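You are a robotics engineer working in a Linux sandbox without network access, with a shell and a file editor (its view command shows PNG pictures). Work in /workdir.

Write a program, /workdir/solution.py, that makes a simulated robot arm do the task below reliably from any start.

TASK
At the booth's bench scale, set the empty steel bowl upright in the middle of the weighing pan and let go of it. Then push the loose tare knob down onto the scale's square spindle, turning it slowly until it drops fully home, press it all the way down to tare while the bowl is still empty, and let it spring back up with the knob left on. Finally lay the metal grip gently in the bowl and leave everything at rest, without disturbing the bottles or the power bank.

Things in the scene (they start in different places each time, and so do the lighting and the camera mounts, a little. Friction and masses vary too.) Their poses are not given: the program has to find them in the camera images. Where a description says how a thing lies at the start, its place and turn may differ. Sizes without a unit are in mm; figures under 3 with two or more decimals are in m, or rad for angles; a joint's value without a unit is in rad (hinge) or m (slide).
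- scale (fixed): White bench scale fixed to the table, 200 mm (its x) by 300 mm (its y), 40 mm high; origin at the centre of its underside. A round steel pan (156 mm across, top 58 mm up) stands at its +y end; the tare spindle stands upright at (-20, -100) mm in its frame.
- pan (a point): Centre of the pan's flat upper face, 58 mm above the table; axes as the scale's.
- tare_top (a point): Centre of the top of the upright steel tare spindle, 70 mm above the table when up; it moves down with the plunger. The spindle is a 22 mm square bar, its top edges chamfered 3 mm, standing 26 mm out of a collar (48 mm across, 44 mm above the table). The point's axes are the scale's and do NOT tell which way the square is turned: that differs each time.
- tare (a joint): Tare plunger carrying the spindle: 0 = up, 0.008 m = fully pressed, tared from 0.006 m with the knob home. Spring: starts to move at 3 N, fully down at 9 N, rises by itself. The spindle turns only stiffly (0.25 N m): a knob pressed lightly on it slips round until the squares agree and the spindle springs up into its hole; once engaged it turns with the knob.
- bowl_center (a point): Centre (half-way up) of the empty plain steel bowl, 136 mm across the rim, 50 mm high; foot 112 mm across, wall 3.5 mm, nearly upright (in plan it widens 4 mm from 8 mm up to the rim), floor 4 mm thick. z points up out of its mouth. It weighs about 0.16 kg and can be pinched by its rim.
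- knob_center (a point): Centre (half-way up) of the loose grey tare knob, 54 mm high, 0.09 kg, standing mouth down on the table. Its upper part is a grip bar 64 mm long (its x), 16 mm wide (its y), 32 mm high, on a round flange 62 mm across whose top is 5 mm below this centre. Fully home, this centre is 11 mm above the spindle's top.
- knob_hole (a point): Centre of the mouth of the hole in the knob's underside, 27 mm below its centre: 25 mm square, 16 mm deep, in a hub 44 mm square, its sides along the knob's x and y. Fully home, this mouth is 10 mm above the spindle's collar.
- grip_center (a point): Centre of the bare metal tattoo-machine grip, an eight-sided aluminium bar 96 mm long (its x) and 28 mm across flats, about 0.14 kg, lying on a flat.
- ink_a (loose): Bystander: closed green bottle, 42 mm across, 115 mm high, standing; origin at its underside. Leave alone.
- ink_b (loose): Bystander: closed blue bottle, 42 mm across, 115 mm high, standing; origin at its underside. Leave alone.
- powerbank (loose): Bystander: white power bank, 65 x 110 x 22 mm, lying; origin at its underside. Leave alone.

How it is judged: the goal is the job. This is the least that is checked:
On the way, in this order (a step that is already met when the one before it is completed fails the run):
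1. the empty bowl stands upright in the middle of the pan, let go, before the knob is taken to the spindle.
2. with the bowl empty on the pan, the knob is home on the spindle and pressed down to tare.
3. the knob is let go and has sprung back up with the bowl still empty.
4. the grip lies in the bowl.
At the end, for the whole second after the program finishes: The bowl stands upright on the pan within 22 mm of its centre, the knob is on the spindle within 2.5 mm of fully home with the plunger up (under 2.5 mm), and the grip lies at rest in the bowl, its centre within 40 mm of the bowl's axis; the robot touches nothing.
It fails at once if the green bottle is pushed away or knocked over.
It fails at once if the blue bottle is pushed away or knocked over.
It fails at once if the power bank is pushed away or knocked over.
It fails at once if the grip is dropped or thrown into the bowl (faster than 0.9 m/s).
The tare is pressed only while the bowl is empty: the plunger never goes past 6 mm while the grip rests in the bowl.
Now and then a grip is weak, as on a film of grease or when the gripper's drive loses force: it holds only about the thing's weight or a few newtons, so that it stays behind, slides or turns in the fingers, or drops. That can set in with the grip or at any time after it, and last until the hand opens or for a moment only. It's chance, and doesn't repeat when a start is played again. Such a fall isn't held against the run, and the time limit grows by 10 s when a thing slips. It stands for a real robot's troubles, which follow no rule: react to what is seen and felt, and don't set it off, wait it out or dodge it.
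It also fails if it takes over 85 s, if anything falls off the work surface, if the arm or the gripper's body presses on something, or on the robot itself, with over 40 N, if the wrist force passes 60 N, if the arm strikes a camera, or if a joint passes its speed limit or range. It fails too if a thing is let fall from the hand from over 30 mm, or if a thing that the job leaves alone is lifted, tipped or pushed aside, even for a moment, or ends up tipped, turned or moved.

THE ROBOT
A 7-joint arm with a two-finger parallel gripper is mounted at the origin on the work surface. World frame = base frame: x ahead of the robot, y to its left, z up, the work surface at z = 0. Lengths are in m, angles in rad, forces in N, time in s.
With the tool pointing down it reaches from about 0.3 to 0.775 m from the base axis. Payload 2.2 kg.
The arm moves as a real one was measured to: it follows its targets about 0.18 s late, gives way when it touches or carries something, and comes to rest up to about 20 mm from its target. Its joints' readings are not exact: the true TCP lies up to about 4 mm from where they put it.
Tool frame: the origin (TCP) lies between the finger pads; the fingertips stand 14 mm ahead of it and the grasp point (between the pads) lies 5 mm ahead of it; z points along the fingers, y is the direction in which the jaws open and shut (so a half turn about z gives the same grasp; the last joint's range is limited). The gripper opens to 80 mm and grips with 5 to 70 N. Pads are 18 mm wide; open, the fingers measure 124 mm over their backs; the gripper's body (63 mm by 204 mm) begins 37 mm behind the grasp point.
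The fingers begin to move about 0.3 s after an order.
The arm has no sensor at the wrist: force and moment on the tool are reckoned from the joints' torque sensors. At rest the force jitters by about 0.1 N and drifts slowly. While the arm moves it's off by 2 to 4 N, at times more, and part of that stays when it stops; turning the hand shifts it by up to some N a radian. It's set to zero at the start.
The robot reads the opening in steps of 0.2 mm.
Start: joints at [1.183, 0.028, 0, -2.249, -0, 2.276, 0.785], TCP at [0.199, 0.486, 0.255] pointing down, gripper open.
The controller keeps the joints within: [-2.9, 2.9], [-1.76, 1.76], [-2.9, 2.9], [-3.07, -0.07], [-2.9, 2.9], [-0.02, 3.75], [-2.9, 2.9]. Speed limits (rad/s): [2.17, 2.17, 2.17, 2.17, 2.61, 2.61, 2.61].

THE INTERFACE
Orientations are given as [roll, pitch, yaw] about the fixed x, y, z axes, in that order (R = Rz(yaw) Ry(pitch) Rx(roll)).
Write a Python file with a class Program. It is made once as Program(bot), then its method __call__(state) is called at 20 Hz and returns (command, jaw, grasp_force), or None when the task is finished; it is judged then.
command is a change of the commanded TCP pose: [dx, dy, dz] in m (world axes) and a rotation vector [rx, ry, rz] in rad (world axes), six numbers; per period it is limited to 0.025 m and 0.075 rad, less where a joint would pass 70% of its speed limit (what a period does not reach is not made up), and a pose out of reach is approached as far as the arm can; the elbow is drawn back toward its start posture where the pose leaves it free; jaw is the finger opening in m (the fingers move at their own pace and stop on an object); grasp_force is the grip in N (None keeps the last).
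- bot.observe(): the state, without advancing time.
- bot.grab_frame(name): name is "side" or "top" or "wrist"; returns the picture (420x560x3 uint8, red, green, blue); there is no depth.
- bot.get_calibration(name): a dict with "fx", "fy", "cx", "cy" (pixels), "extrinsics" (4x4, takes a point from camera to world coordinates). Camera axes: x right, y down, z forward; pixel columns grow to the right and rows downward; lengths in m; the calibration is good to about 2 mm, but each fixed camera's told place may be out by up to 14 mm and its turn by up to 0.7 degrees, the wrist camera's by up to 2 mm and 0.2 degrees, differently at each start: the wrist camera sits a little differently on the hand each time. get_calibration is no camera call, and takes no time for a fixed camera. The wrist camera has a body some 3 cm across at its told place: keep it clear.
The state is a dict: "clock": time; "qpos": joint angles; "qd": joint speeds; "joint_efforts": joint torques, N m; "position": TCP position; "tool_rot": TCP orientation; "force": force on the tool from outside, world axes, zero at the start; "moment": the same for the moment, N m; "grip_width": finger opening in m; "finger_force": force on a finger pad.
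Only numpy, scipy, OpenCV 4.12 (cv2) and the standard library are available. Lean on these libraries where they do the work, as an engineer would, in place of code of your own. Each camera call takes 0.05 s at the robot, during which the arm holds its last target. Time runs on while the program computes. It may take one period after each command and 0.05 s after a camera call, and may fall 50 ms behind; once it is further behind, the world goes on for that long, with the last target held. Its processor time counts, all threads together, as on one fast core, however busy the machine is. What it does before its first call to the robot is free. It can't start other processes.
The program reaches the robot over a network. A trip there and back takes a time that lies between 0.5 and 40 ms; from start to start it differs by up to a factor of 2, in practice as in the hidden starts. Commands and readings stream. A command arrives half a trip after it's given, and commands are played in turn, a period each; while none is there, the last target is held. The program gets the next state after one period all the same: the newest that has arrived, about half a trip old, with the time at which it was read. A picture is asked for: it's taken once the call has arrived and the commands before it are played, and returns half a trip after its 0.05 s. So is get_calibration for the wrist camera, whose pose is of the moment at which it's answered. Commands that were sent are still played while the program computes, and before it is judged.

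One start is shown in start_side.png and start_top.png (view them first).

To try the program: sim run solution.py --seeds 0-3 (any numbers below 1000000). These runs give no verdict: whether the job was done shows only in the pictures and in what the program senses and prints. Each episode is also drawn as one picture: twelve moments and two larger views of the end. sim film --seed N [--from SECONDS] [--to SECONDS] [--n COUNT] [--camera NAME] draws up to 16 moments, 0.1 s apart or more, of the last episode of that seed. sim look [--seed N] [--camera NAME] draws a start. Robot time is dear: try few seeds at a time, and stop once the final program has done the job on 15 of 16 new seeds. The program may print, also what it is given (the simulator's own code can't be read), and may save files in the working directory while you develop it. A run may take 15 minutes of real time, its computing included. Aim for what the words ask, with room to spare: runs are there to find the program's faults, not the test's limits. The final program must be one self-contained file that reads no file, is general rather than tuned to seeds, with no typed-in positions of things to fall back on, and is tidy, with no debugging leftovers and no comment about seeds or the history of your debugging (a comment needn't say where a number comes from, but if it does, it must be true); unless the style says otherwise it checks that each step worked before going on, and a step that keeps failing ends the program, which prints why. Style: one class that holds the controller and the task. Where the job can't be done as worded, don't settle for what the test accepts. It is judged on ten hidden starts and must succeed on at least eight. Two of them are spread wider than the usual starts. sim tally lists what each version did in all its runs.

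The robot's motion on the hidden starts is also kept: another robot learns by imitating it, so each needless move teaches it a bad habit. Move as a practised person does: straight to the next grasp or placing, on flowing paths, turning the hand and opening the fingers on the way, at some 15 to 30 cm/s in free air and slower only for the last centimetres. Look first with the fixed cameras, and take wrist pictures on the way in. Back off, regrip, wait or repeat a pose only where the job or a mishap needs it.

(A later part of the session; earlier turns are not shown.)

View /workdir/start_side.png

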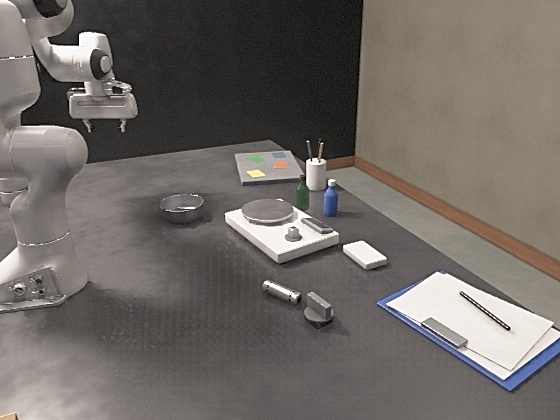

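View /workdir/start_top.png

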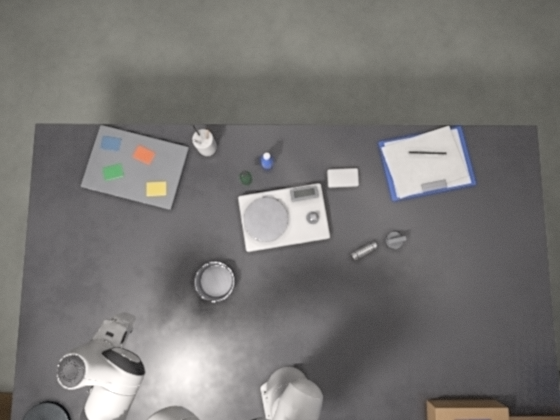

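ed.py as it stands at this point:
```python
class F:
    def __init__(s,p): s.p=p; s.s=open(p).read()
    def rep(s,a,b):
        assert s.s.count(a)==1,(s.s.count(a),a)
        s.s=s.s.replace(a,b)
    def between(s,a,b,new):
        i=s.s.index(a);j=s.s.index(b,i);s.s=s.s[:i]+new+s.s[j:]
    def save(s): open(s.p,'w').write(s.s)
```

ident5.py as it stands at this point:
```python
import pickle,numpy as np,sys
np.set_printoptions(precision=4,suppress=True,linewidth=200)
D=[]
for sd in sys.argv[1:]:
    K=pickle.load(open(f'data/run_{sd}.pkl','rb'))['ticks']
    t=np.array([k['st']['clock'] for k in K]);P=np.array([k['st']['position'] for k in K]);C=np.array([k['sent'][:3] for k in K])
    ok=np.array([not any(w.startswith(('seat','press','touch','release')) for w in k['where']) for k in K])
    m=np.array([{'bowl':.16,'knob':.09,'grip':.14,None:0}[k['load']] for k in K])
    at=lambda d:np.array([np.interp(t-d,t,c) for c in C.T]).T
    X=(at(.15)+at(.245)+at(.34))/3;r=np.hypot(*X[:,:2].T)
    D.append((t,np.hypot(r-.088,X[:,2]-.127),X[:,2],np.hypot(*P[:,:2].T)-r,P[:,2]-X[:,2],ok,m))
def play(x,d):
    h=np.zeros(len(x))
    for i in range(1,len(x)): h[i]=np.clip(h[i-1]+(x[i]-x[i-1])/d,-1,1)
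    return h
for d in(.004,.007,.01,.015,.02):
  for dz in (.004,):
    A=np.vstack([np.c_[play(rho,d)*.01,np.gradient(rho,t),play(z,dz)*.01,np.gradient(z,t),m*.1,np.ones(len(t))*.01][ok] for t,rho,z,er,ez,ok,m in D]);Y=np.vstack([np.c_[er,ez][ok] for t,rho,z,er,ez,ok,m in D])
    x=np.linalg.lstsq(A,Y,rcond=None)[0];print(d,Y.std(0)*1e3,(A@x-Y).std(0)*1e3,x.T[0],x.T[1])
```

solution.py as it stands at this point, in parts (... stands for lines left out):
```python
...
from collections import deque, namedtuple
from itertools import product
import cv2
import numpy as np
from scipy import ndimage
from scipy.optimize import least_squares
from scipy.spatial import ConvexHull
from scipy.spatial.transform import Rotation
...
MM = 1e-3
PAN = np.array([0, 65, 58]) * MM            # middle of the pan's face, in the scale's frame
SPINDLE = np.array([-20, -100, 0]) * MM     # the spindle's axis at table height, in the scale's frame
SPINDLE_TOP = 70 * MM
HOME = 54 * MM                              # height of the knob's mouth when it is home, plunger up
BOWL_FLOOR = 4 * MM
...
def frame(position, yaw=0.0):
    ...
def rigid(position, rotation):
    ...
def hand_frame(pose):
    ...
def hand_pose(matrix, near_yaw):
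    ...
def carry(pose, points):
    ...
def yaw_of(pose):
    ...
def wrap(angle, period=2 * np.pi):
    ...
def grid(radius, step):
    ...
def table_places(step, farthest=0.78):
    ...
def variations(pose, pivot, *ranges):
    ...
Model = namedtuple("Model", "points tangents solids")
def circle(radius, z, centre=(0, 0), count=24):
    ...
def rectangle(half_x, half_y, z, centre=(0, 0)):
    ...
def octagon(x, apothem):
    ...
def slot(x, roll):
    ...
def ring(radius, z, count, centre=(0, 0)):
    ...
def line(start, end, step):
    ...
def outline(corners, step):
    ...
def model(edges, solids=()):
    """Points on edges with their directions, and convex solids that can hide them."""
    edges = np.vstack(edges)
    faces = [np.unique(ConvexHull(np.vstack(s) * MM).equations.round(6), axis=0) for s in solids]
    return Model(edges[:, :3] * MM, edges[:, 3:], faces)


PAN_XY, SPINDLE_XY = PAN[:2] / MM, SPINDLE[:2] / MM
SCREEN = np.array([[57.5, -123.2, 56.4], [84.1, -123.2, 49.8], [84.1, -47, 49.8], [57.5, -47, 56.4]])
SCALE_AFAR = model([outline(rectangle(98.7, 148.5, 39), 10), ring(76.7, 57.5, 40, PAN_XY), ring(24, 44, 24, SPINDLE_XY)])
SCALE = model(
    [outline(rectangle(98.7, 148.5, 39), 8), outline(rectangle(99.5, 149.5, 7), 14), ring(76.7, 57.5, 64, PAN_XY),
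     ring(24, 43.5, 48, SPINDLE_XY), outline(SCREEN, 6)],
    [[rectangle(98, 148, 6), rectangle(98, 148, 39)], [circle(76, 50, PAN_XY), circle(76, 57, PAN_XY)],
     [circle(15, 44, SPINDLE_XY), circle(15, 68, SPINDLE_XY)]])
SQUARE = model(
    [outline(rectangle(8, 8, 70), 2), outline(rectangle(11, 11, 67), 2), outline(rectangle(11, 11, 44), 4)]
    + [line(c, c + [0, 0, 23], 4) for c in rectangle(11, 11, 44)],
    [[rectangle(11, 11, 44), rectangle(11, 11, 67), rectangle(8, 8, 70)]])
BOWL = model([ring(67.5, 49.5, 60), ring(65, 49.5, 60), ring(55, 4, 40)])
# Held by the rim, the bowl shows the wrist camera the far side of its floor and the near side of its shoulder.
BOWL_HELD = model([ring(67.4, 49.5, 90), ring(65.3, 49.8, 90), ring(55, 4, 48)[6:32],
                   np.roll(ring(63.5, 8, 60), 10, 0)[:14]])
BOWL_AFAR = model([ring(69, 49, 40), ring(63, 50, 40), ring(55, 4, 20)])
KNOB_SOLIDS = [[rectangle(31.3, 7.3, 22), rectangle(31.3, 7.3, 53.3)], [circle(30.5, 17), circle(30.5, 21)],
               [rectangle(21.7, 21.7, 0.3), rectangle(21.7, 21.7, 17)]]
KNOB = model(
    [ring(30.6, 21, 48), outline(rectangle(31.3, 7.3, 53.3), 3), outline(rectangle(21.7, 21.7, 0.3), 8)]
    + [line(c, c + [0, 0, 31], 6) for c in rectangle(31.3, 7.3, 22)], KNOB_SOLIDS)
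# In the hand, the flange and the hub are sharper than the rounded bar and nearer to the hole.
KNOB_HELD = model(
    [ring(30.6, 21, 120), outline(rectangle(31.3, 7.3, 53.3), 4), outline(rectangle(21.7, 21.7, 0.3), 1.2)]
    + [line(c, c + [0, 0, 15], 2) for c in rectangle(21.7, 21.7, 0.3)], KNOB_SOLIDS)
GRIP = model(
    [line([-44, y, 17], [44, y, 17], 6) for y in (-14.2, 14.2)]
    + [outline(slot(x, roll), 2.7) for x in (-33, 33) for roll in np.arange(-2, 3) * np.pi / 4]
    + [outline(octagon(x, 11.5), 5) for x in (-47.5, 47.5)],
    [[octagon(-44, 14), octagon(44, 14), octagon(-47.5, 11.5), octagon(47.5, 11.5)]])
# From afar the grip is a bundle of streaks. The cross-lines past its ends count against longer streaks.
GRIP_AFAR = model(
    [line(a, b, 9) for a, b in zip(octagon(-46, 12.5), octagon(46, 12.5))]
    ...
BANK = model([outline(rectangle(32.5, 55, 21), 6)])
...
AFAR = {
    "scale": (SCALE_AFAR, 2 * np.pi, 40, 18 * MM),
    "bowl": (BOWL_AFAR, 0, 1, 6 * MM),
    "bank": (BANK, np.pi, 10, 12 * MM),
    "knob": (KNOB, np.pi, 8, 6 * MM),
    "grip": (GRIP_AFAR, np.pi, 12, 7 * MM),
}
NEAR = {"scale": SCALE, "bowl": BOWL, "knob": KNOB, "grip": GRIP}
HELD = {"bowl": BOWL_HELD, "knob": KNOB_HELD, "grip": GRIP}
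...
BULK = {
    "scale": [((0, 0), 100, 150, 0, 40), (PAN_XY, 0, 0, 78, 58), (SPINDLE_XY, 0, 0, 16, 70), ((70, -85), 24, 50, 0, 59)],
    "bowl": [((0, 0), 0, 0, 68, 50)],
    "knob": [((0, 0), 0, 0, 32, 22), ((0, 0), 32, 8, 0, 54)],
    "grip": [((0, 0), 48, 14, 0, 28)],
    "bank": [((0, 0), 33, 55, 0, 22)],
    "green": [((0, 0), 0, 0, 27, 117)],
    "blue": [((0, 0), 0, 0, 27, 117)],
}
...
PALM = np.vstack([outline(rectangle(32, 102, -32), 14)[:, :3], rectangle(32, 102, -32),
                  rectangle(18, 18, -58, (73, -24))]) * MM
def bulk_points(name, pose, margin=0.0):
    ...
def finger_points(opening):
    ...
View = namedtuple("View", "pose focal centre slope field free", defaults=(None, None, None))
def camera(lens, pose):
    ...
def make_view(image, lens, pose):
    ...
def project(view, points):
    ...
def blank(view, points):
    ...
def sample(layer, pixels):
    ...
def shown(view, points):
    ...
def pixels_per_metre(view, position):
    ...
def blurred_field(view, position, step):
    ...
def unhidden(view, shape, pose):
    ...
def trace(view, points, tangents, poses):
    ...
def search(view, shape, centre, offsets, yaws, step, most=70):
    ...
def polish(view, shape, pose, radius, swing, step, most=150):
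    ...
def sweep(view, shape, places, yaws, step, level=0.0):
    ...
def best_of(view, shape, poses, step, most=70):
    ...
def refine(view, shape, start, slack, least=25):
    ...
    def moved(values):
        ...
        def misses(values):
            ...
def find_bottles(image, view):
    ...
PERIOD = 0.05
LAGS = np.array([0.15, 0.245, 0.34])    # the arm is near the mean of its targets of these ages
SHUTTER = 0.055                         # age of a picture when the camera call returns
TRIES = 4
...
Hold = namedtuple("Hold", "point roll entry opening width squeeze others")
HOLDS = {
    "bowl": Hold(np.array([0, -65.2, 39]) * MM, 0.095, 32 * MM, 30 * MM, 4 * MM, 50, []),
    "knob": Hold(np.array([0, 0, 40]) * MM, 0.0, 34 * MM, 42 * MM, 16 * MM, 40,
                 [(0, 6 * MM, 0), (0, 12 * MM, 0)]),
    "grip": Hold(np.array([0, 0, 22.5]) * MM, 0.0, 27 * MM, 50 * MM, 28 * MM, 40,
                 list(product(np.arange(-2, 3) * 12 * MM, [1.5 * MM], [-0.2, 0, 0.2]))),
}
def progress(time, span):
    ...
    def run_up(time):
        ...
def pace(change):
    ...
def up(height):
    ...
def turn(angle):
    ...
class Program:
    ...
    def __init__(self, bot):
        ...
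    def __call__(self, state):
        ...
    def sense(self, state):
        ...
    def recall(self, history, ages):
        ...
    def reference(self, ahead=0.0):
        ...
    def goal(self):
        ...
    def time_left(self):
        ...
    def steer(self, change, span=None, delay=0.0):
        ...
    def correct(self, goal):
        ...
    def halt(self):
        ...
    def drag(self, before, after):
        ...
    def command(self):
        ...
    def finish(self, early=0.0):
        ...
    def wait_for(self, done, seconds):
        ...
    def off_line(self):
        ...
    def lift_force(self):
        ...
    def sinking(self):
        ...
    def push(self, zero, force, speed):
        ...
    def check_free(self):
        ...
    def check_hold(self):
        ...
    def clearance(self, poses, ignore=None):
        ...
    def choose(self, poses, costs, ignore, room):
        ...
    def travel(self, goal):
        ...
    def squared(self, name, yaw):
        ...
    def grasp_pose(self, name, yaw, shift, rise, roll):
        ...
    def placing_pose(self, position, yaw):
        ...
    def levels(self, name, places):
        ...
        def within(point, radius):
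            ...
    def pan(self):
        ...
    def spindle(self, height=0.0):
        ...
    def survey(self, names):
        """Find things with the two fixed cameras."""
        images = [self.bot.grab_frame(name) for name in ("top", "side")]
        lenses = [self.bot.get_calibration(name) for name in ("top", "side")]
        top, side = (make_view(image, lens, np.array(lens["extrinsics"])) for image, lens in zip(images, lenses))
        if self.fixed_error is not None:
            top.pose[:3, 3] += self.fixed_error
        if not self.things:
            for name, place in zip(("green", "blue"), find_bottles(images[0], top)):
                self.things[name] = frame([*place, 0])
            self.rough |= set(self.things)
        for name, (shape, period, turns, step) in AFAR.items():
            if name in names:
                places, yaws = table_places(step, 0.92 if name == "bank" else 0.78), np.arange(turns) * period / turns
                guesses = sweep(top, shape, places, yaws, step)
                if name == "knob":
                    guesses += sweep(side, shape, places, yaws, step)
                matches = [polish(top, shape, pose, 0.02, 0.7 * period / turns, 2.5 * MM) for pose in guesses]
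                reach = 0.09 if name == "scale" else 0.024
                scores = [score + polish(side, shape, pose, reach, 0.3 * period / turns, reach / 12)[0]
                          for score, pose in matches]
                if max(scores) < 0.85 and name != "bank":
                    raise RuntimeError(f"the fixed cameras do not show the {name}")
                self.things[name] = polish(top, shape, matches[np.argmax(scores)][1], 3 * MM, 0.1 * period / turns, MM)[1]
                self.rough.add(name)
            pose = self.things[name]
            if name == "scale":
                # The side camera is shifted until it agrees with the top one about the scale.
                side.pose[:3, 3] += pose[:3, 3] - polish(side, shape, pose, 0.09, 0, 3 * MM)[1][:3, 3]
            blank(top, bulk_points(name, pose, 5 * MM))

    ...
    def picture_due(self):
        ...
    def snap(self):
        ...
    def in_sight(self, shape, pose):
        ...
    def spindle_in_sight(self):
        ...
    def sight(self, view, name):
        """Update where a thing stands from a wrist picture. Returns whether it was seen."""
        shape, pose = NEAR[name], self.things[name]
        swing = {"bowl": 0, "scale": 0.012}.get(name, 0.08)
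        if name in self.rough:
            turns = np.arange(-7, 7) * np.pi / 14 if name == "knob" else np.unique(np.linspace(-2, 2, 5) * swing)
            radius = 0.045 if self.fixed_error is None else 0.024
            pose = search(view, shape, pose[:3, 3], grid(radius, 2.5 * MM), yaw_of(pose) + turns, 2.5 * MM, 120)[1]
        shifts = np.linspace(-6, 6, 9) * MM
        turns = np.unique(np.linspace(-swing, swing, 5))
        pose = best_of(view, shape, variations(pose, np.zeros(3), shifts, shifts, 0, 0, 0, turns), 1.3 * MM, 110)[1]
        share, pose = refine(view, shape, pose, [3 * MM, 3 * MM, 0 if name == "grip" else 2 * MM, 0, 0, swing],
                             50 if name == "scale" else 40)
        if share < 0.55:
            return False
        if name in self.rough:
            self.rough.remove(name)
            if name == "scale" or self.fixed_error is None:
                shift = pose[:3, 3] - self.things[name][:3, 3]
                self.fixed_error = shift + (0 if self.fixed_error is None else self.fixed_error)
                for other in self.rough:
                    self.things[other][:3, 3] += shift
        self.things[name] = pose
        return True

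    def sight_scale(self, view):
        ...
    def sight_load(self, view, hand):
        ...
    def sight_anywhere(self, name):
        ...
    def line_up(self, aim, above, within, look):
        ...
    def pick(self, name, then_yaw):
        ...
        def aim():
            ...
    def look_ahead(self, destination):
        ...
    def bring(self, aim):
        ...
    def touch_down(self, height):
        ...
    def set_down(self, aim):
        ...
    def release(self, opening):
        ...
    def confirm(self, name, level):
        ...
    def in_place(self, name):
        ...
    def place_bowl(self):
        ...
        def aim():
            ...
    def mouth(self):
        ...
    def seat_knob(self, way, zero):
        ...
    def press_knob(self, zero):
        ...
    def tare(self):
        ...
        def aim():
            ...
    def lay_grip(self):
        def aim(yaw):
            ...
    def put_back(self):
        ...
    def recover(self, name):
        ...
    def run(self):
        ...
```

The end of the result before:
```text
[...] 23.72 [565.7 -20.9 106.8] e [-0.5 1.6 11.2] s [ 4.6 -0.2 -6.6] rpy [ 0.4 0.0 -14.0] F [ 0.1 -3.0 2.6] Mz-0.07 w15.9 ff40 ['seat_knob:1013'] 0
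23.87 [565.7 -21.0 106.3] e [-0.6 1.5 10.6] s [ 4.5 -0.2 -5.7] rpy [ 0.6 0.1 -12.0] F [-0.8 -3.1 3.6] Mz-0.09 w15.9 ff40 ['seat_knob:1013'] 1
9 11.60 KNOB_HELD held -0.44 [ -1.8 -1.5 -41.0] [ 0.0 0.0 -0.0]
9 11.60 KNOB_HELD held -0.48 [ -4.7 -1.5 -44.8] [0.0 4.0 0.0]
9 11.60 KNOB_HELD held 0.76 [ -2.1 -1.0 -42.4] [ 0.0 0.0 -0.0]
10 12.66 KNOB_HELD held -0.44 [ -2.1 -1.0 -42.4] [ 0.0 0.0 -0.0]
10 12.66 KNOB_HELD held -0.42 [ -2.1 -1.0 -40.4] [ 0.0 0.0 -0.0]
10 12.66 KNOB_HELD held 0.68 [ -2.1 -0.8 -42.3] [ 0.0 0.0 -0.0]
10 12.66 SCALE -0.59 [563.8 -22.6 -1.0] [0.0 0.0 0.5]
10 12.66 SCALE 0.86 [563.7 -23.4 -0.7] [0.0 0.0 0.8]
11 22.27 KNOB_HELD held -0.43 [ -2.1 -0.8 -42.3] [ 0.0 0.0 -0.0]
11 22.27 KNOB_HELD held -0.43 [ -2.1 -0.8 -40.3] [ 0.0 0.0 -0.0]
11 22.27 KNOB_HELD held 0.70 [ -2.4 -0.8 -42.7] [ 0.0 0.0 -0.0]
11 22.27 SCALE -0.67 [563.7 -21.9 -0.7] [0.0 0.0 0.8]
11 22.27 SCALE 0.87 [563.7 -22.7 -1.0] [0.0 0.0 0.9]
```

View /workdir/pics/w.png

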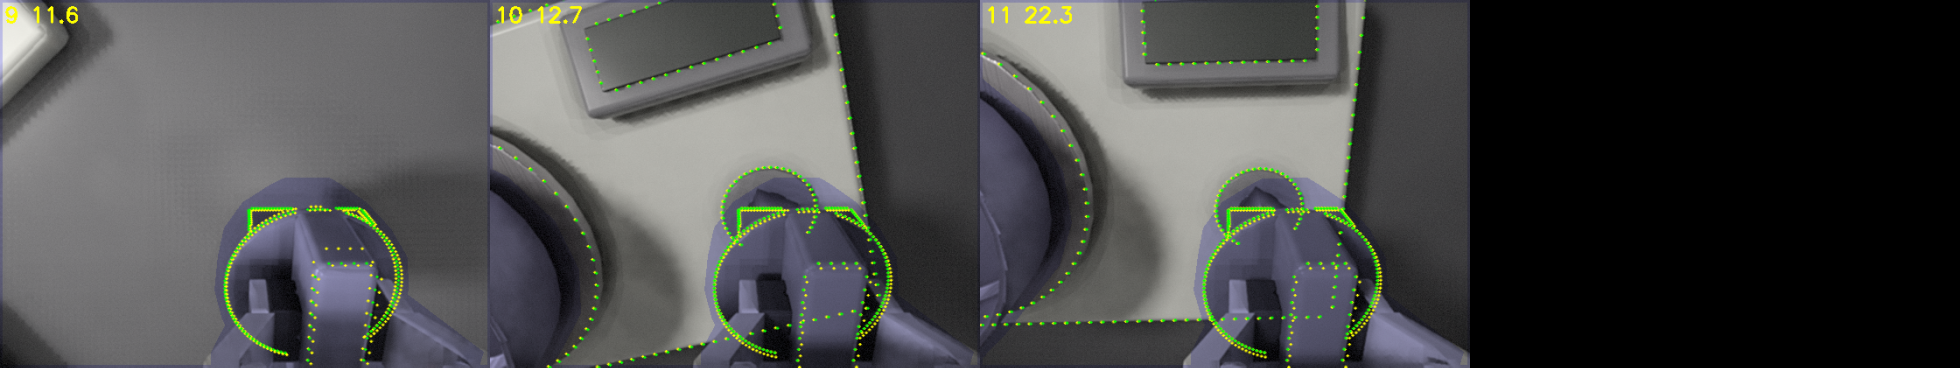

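```bash
cd /workdir; python3 show.py 2 p 5 6.5; cp pics/w.png pics/a.png; python3 show.py 4 p 5 6.5; cp pics/w.png pics/b.png;python3 show.py 1 p 19 24; cp pics/w.png pics/c.png; python3 show.py 2 p 19.3 28; cp pics/w.png pics/d.png; python3 -c "
import cv2,numpy as np
a,b,c,d=[cv2.imread(f'pics/{x}.png') for x in 'abcd']
cv2.imwrite('pics/w.png',np.vstack([np.hstack([a[:,:980],b[:,:980]]),c,d]))"
```

View /workdir/pics/w.png

```text
5 5.55 BOWL_HELD held -0.45 [  4.4  58.8 -46.0] [-5.4  0.0  0.0]
5 5.55 BOWL_HELD held -0.43 [  4.4  58.8 -46.0] [-5.4  0.0  0.0]
5 5.55 BOWL_HELD held 0.58 [  4.7  59.0 -46.0] [-5.4  0.0  0.0]
5 5.55 SCALE  -0.61 [474.9  -3.5   0.8] [  0.0   0.0 -12.4]
5 5.55 SCALE  0.00 [474.9  -3.5   0.8] [  0.0   0.0 -12.4]
5 5.57 BOWL_HELD held -0.32 [  4.4  59.5 -46.1] [-5.4  0.0  0.0]
5 5.57 BOWL_HELD held -0.31 [  4.4  59.5 -46.1] [-5.4  0.0  0.0]
5 5.57 BOWL_HELD held 0.65 [  4.3  59.2 -46.0] [-5.4  0.0  0.0]
5 5.57 SCALE  -0.40 [459.1  32.2  -1.5] [  0.0   0.0 -13.2]
5 5.57 SCALE  0.00 [459.1  32.2  -1.5] [  0.0   0.0 -13.2]
14 19.16 GRIP  -0.31 [ 524.8 -285.1   -1.2] [  0.0   0.0 111.0]
14 19.16 GRIP  0.58 [ 525.0 -285.6   -1.2] [  0.0   0.0 111.5]
15 19.52 GRIP  -0.31 [ 527.8 -284.5   -1.2] [  0.0   0.0 111.5]
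15 19.52 GRIP  0.49 [ 528.1 -284.6   -1.2] [  0.0   0.0 112.4]
16 21.64 GRIP held -0.10 [ -0.1   3.0 -23.5] [ 0.0  0.0 -0.0]
16 21.64 GRIP held -0.27 [-11.0   3.0 -21.0] [ 0.0 12.0 -0.0]
16 21.64 GRIP held 0.52 [-10.9   3.6 -21.0] [ 0.0 12.0 -0.0]
17 23.51 GRIP held -0.29 [-10.9   3.6 -21.0] [ 0.0 12.0 -0.0]
17 23.51 GRIP held -0.30 [-11.9   3.6 -18.3] [ 0.0 16.0 -0.0]
17 23.51 GRIP held 0.54 [-10.7   4.1 -21.1] [ 0.0 12.0 -0.0]
17 23.51 BOWL  -0.56 [563.8 204.7  54.7] [ 0.0  0.0 22.6]
17 23.51 BOWL  0.69 [563.6 204.4  55.5] [ 0.0  0.0 22.6]
14 19.62 GRIP  -0.35 [ 402.0 -254.2   -2.7] [  0.0   0.0 126.4]
14 19.62 GRIP  0.56 [ 401.5 -253.9   -2.7] [  0.0   0.0 127.2]
15 21.88 GRIP held -0.49 [ -3.8  -1.5 -22.7] [0.0 0.0 0.0]
15 21.88 GRIP held -0.49 [ -2.2  -1.5 -24.8] [ 0.0 -4.0 -0.0]
15 21.88 GRIP held 0.62 [ -4.0  -1.4 -22.7] [0.0 0.0 0.0]
16 23.53 GRIP held -0.39 [ -2.5  -1.4 -22.7] [0.0 0.0 0.0]
16 23.53 GRIP held -0.46 [  0.7  -1.4 -29.0] [ 0.0 -8.0  0.0]
16 23.53 GRIP held 0.68 [ -2.0  -0.9 -22.7] [0.0 0.0 0.0]
16 23.53 BOWL  -0.60 [529.7 159.0  57.8] [ 0.0  0.0 16.6]
16 23.53 BOWL  0.80 [529.6 159.9  56.3] [ 0.0  0.0 16.6]
17 26.04 GRIP  -0.36 [531.0 159.3  60.3] [  0.0   0.0 -51.5]
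17 26.04 GRIP  0.54 [531.5 159.2  60.3] [  0.0   0.0 -52.1]
18 26.40 GRIP  -0.37 [531.9 158.1  60.3] [  0.0   0.0 -51.5]
18 26.40 GRIP  0.72 [531.9 157.8  60.3] [  0.0   0.0 -51.8]
```

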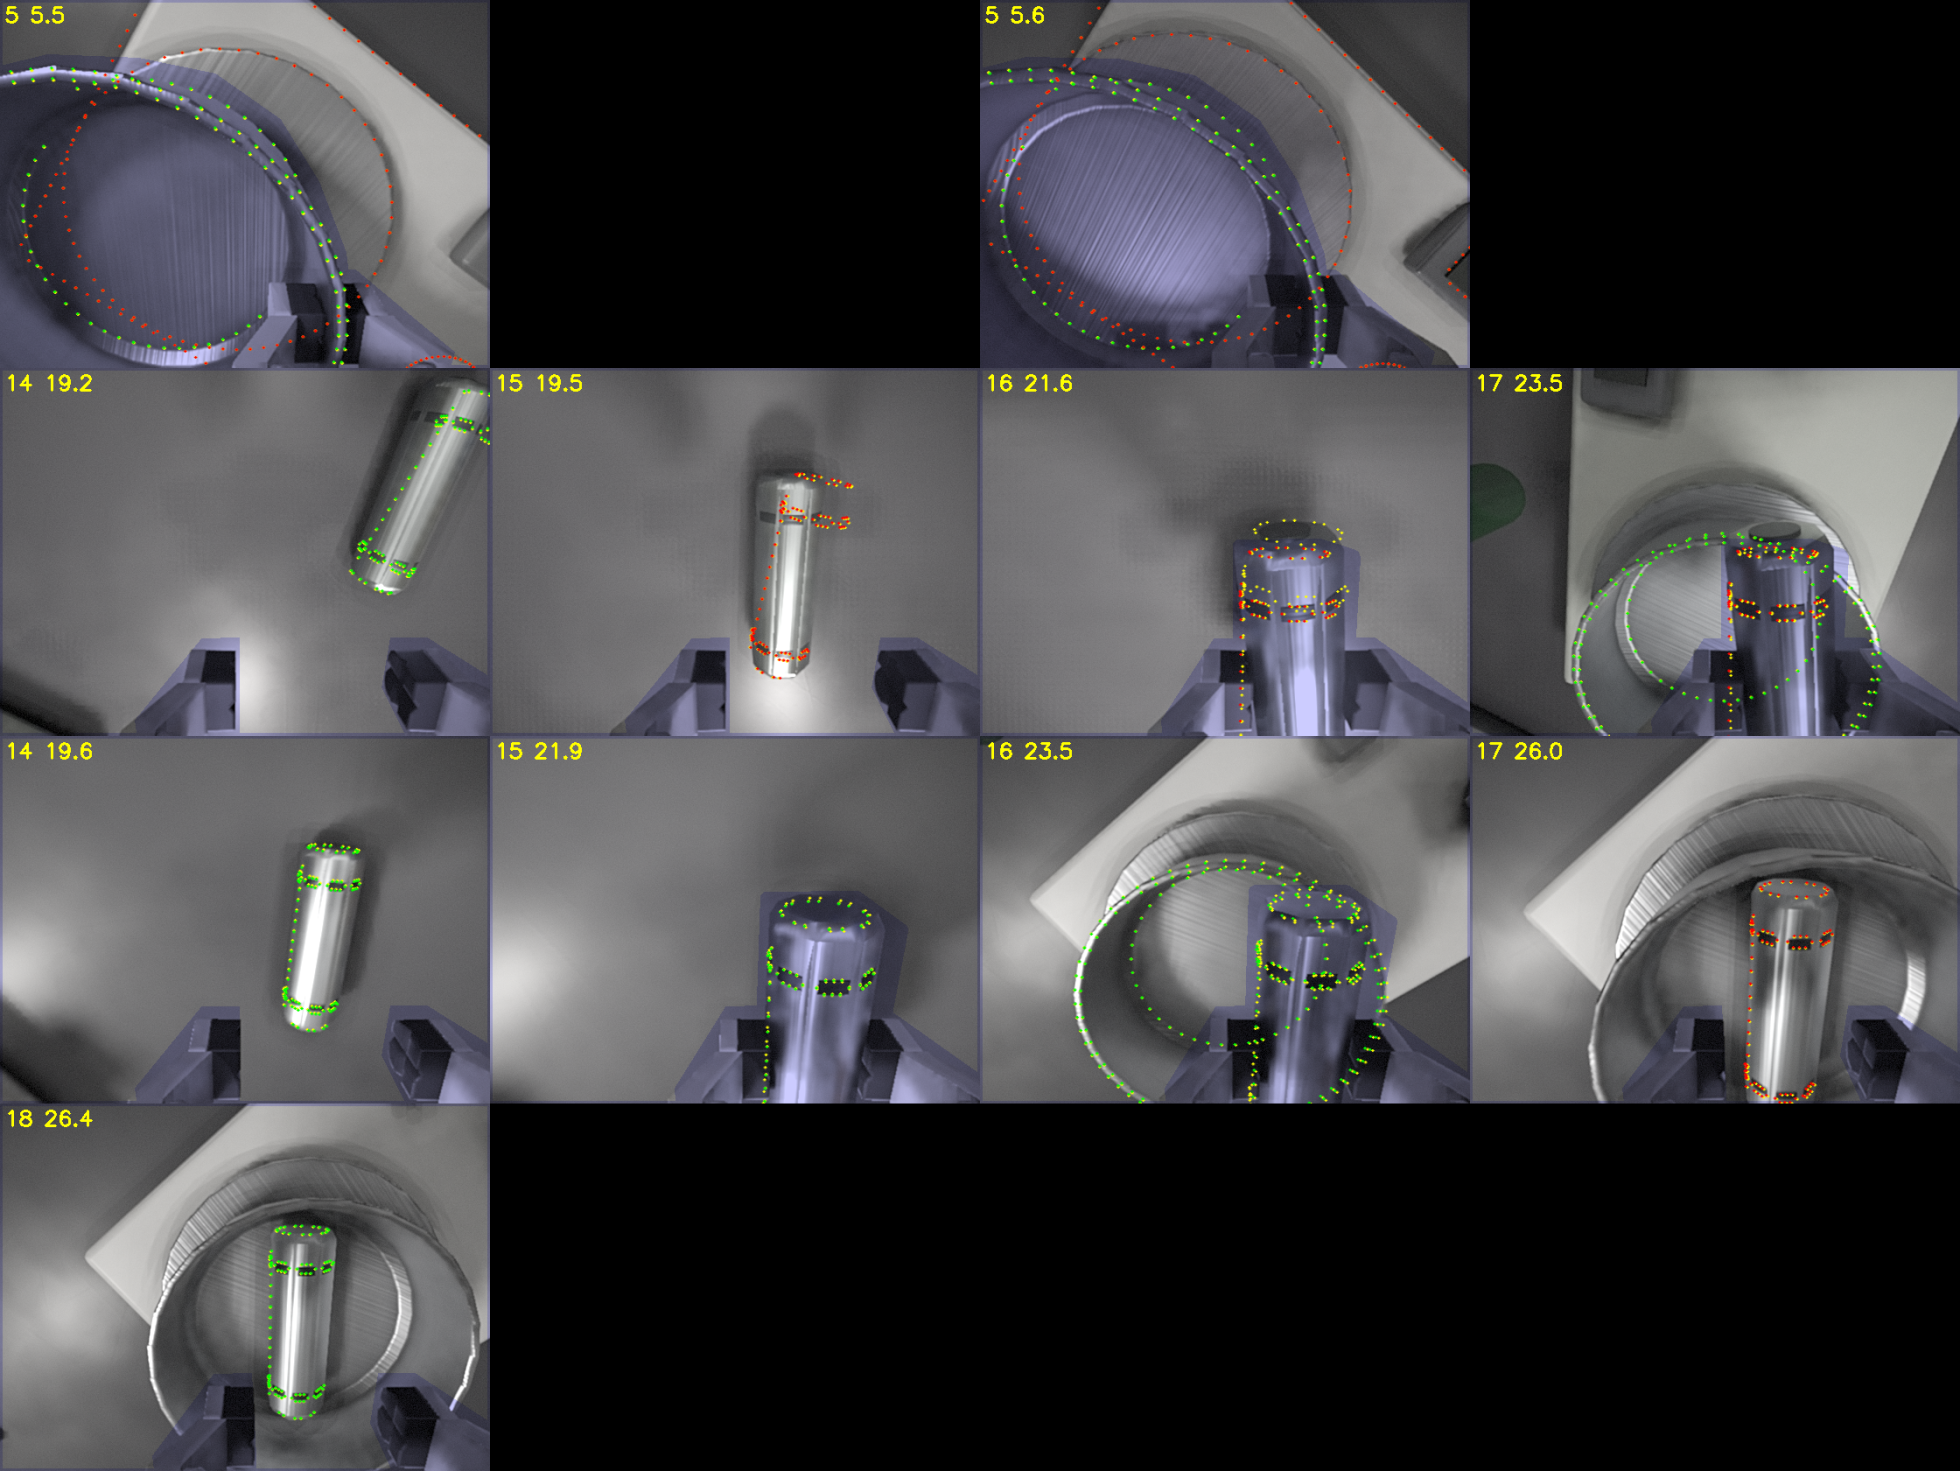

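```bash
cd /workdir; python3 - <<'E'
from ed import F
f=F('vis.py');rep,between=f.rep,f.between
rep('''rectangle(98.7, 148.5, 39), 8), outline(rectangle(99.5, 149.5, 7), 14), ring(76.7, 57.5, 64, PAN_XY)''','''rectangle(98.7, 148.5, 39), 6), outline(rectangle(99.5, 149.5, 7), 14), ring(76.7, 57.5, 96, PAN_XY)''')
rep('''[line([-44, y, 17], [44, y, 17], 6) for y in (-14.2, 14.2)]''','''[line(a, b, 6) for a, b in zip(octagon(-44, 14), octagon(44, 14))]''')
f.save()
f=F('ctl.py');rep,between=f.rep,f.between
rep('''                self.things[name] = polish(top, shape, matches[np.argmax(scores)][1], 3 * MM, 0.1 * period / turns, MM)[1]
''','''                pose = matches[np.argmax(scores)][1]
                self.things[name] = polish(top, shape, pose, 3 * MM, 0.2 * period / turns, MM)[1]
''')
between('        swing = {"bowl": 0','        shifts = np.linspace(-6','''        swing = {"bowl": 0, "scale": 0.015}.get(name, 0.06)
        if name in self.rough:
            turns = np.arange(-9, 9) * np.pi / 18 if name == "knob" else np.unique(np.linspace(-3, 3, 9) * swing)
            radius = 0.045 if self.fixed_error is None else 0.024
            pose = search(view, shape, pose[:3, 3], grid(radius, 2 * MM), yaw_of(pose) + turns, 2 * MM, 130)[1]
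''')
rep('''                self.things[name] = polish''','''                self.things[name] = polish''')
rep('50 if name == "scale" else 40)','40)')
f.save()
E
cat vis.py ctl.py > solution.py
cat > bench.py <<'E'
import sys,pickle,numpy as np,solution as V,time,glob
from solution import *
np.set_printoptions(precision=1,suppress=True,linewidth=220,floatmode='fixed')
rng=np.random.default_rng(0);last=[0]
_r=V.refine
def rf(*a):
    r=_r(*a);last[0]=r[0];return r
V.refine=rf
def view_of(p):
    v=make_view(p['im'],p['lens'],p['pose']);fr=p['view'][5];v.free[:]=fr;v.field[fr==0]=0;return v
name=sys.argv[1]
for sd in sys.argv[2:]:
    L=pickle.load(open(f'data/run_{sd}.pkl','rb'))
    for j,n,sh,pose,ld in L['fits']:
        if n!=name.upper() or ld==name or sh<0 or str(sh)=='-0.0': continue
        p=L['pics'][j];v=view_of(p);R=[];t=time.time()
        for k in range(8):
            P=Program.__new__(Program);P.things={name:pose@frame([*rng.uniform(-.012,.012,2),rng.uniform(-.002,.002)],rng.uniform(-1,1)*(.015 if name=='scale' else .1))};P.rough={name};P.fixed_error=np.zeros(3)
            ok=P.sight(v,name);d=np.linalg.inv(pose)@P.things[name];R.append([*d[:3,3]*1e3,np.degrees(wrap(yaw_of(d),np.pi))*(name!='bowl'),last[0]*100,ok])
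        t=(time.time()-t)/8;R=np.array(R);neg=[]
        for k in range(4):
            P.things={name:pose@frame([0,0,0],k*1.57+.7)@frame([.07,0,0],1.)};P.rough={name};P.sight(v,name);neg.append(last[0]*100)
        g=R[R[:,5]>0]
        print(sd,j,ld,'ok %d'%len(g),'med',np.median(R,0)[:5],'spread',np.ptp(g,axis=0)[:4] if len(g) else '','minshare %.0f'%R[:,4].min(),'neg %.0f'%max(neg),'%.0fms'%(t*1e3))
E
for n in grip knob scale; do OMP_NUM_THREADS=1 python3 bench.py $n 0 1 2 3 4 > b_$n.txt & done; wait; tail -n 40 b_*.txt
```

```text
==> b_grip.txt <==
0 18 None ok 8 med [ 0.4 -0.5  0.7  0.1 75.4] spread [2.3 1.4 3.8 0.8] minshare 70 neg 25 25ms
0 19 None ok 8 med [-0.1  0.1 -0.3 -0.1 76.4] spread [1.7 0.7 3.4 0.5] minshare 73 neg 33 28ms
0 20 None ok 8 med [ 0.4  0.1  0.7  0.0 79.2] spread [1.7 0.6 3.1 0.3] minshare 77 neg 36 24ms
0 25 None ok 8 med [ 0.5  0.2  1.3 -0.0 78.9] spread [0.8 0.4 2.1 0.2] minshare 76 neg 26 23ms
1 14 None ok 5 med [-0.1 -5.3 -0.3 10.4 69.3] spread [0.4 1.3 2.3 0.3] minshare 48 neg 27 29ms
1 15 None ok 8 med [ 1.0 -5.5 -0.5  9.9 73.0] spread [0.7 0.5 3.1 0.3] minshare 66 neg 37 26ms
1 18 None ok 8 med [ 0.9  0.1  1.2  0.5 86.2] spread [1.9 0.6 3.6 0.3] minshare 76 neg 61 21ms
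2 13 None ok 8 med [-0.1  0.3 -0.0  0.7 65.2] spread [0.4 3.8 2.8 6.3] minshare 56 neg 22 19ms
2 14 None ok 8 med [ 0.0  0.8  1.1  0.4 59.7] spread [0.7 0.9 2.7 0.7] minshare 57 neg 35 24ms
2 17 None ok 8 med [-0.6 -0.4 -0.4  0.1 63.7] spread [1.5 0.9 2.6 0.6] minshare 60 neg 31 24ms
2 18 None ok 8 med [-0.5 -0.2 -0.1 -0.1 66.0] spread [1.6 1.0 3.1 0.7] minshare 60 neg 26 24ms
3 13 None ok 8 med [-0.2 -0.5 -0.0  0.2 76.4] spread [2.2 0.7 3.2 0.4] minshare 70 neg 32 25ms
3 14 None ok 8 med [ 0.0  0.0  0.5  0.1 69.0] spread [1.2 0.9 3.6 0.4] minshare 64 neg 36 27ms
3 17 None ok 8 med [ 0.3  0.1  0.6  0.0 67.6] spread [1.2 0.7 3.0 0.2] minshare 61 neg 28 28ms
4 13 None ok 8 med [  0.3 -10.1  -1.2  -0.2  69.4] spread [0.1 1.5 2.6 1.3] minshare 61 neg 23 27ms
4 14 None ok 8 med [-0.1  0.2  0.2  0.3 70.4] spread [1.4 0.6 3.0 0.2] minshare 58 neg 30 26ms
4 15 None ok 8 med [ 0.3  0.3 -0.5  0.3 70.4] spread [1.3 0.7 3.4 0.3] minshare 62 neg 37 27ms
4 18 None ok 8 med [-0.2 -0.2 -0.4  0.1 77.1] spread [1.1 0.5 2.0 0.2] minshare 70 neg 30 28ms

==> b_knob.txt <==
0 12 None ok 8 med [ 0.0 -0.1  0.0 -0.5 72.5] spread [0.5 0.4 0.8 1.0] minshare 68 neg 27 47ms
0 13 None ok 8 med [ 0.2  0.8 -0.3  2.1 70.6] spread [0.2 0.9 0.8 2.5] minshare 66 neg 24 34ms
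0 14 None ok 8 med [ 0.1  0.0  0.1 -0.1 67.0] spread [0.2 0.1 0.2 0.3] minshare 63 neg 40 36ms
0 17 None ok 8 med [ 0.2  0.0  0.2  0.1 62.9] spread [0.4 0.2 0.2 0.2] minshare 62 neg 31 36ms
1 9 None ok 8 med [ 0.4  0.1  0.3  0.1 88.3] spread [1.2 0.4 1.0 0.6] minshare 81 neg 19 44ms
1 10 None ok 8 med [ 0.0 -0.0  0.0 -0.1 75.2] spread [0.2 0.4 0.3 2.1] minshare 72 neg 17 45ms
1 13 None ok 8 med [ 0.7 -0.1  0.8  1.5 64.1] spread [1.3 1.4 1.9 4.5] minshare 58 neg 48 45ms
2 8 None ok 8 med [ 1.0  0.1  0.3  0.0 88.5] spread [0.5 0.1 0.4 0.3] minshare 87 neg 17 44ms
2 9 None ok 8 med [ 0.3  0.3  0.4  0.9 85.6] spread [0.6 0.6 0.8 2.0] minshare 73 neg 24 44ms
2 12 None ok 8 med [-0.0 -0.0  0.0 -0.2 60.1] spread [0.3 0.3 0.7 0.8] minshare 55 neg 21 44ms
3 7 None ok 8 med [-0.0 -0.1  0.1 -0.0 98.4] spread [0.1 0.2 0.3 0.2] minshare 98 neg 15 47ms
3 8 None ok 8 med [ 0.0  0.1 -0.0 -0.4 75.0] spread [0.2 0.3 0.3 1.3] minshare 67 neg 21 43ms
3 12 None ok 8 med [ 1.1  0.2 -0.0  0.6 72.5] spread [0.8 0.2 0.8 0.5] minshare 69 neg 35 44ms
4 8 None ok 8 med [ 0.4 -0.0  0.3  0.1 83.5] spread [0.5 0.1 0.3 0.1] minshare 80 neg 21 40ms
4 9 None ok 8 med [-0.5 -0.2 -0.3 -0.0 87.9] spread [0.3 0.1 0.3 0.3] minshare 86 neg 24 44ms
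4 12 None ok 8 med [ 0.2  0.0  0.0  0.1 77.9] spread [2.3 2.3 3.6 2.6] minshare 63 neg 27 46ms

==> b_scale.txt <==
0 5 bowl ok 0 med [ 3.9 -0.9  0.7 -0.2  0.0] spread  minshare 0 neg 0 23ms
0 6 bowl ok 8 med [ 6.4  0.3 -0.6 -0.8 67.4] spread [0.2 1.8 4.1 0.1] minshare 60 neg 43 39ms
0 7 bowl ok 5 med [-3.5  3.1  1.7 -2.6 72.5] spread [2.0 1.7 1.1 1.8] minshare 0 neg 16 33ms
0 9 None ok 8 med [ 0.0 -0.1  0.1 -0.0 75.7] spread [0.1 0.3 0.2 0.1] minshare 73 neg 27 32ms
0 10 None ok 8 med [-0.0 -0.0 -0.1 -0.0 83.8] spread [0.2 0.6 1.0 0.2] minshare 81 neg 31 36ms
0 11 None ok 8 med [-0.2 -0.1 -0.1  0.1 95.8] spread [0.2 0.1 0.2 0.1] minshare 94 neg 32 36ms
0 15 knob ok 3 med [-2.2 -8.7  1.2  0.1  0.0] spread [4.5 2.1 3.7 0.0] minshare 0 neg 21 31ms
0 16 knob ok 8 med [-0.2 -0.2 -0.1  0.1 90.2] spread [1.3 2.2 2.2 0.8] minshare 78 neg 28 39ms
1 5 bowl ok 8 med [ 0.3 -0.2 -0.1 -0.3 72.5] spread [0.2 0.3 0.4 0.3] minshare 68 neg 37 35ms
1 7 None ok 8 med [ 0.1 -0.0  0.1 -0.1 85.8] spread [0.1 0.2 0.2 0.1] minshare 85 neg 27 36ms
1 8 None ok 8 med [-0.2 -0.0 -0.1  0.1 92.9] spread [0.4 0.0 0.4 0.2] minshare 92 neg 22 42ms
1 12 knob ok 8 med [-0.0 -0.0  0.1  0.0 93.3] spread [0.1 0.1 0.2 0.0] minshare 91 neg 39 44ms
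2 5 bowl ok 8 med [ 0.0 -0.5 -2.9 -0.7 88.3] spread [0.8 2.1 4.2 0.6] minshare 71 neg 60 44ms
2 7 None ok 8 med [ 0.1 -0.2 -0.2 -0.1 85.7] spread [0.3 0.3 0.3 0.2] minshare 84 neg 28 42ms
2 11 knob ok 8 med [-0.1 -0.2 -0.2  0.1 86.5] spread [0.8 1.2 1.0 0.5] minshare 80 neg 41 47ms
3 5 bowl ok 8 med [ 0.1  0.1 -0.2  0.1 91.8] spread [0.1 0.1 0.3 0.0] minshare 89 neg 54 41ms
3 10 knob ok 8 med [-0.1 -0.0  0.0  0.0 87.2] spread [0.1 0.1 0.3 0.1] minshare 86 neg 30 43ms
3 11 knob ok 8 med [-0.2 -0.1 -0.1  0.1 87.1] spread [0.3 0.3 0.5 0.2] minshare 84 neg 35 39ms
4 5 bowl ok 8 med [-0.7 -0.6 -0.4 -1.1 73.0] spread [2.9 2.9 3.5 2.3] minshare 66 neg 27 40ms
4 7 None ok 8 med [ 0.2  0.1 -0.1 -0.1 93.6] spread [0.1 0.1 0.3 0.1] minshare 92 neg 24 41ms
4 11 knob ok 8 med [ 0.2  0.2  0.2 -0.1 94.0] spread [0.6 0.5 0.6 0.2] minshare 90 neg 25 43ms
```

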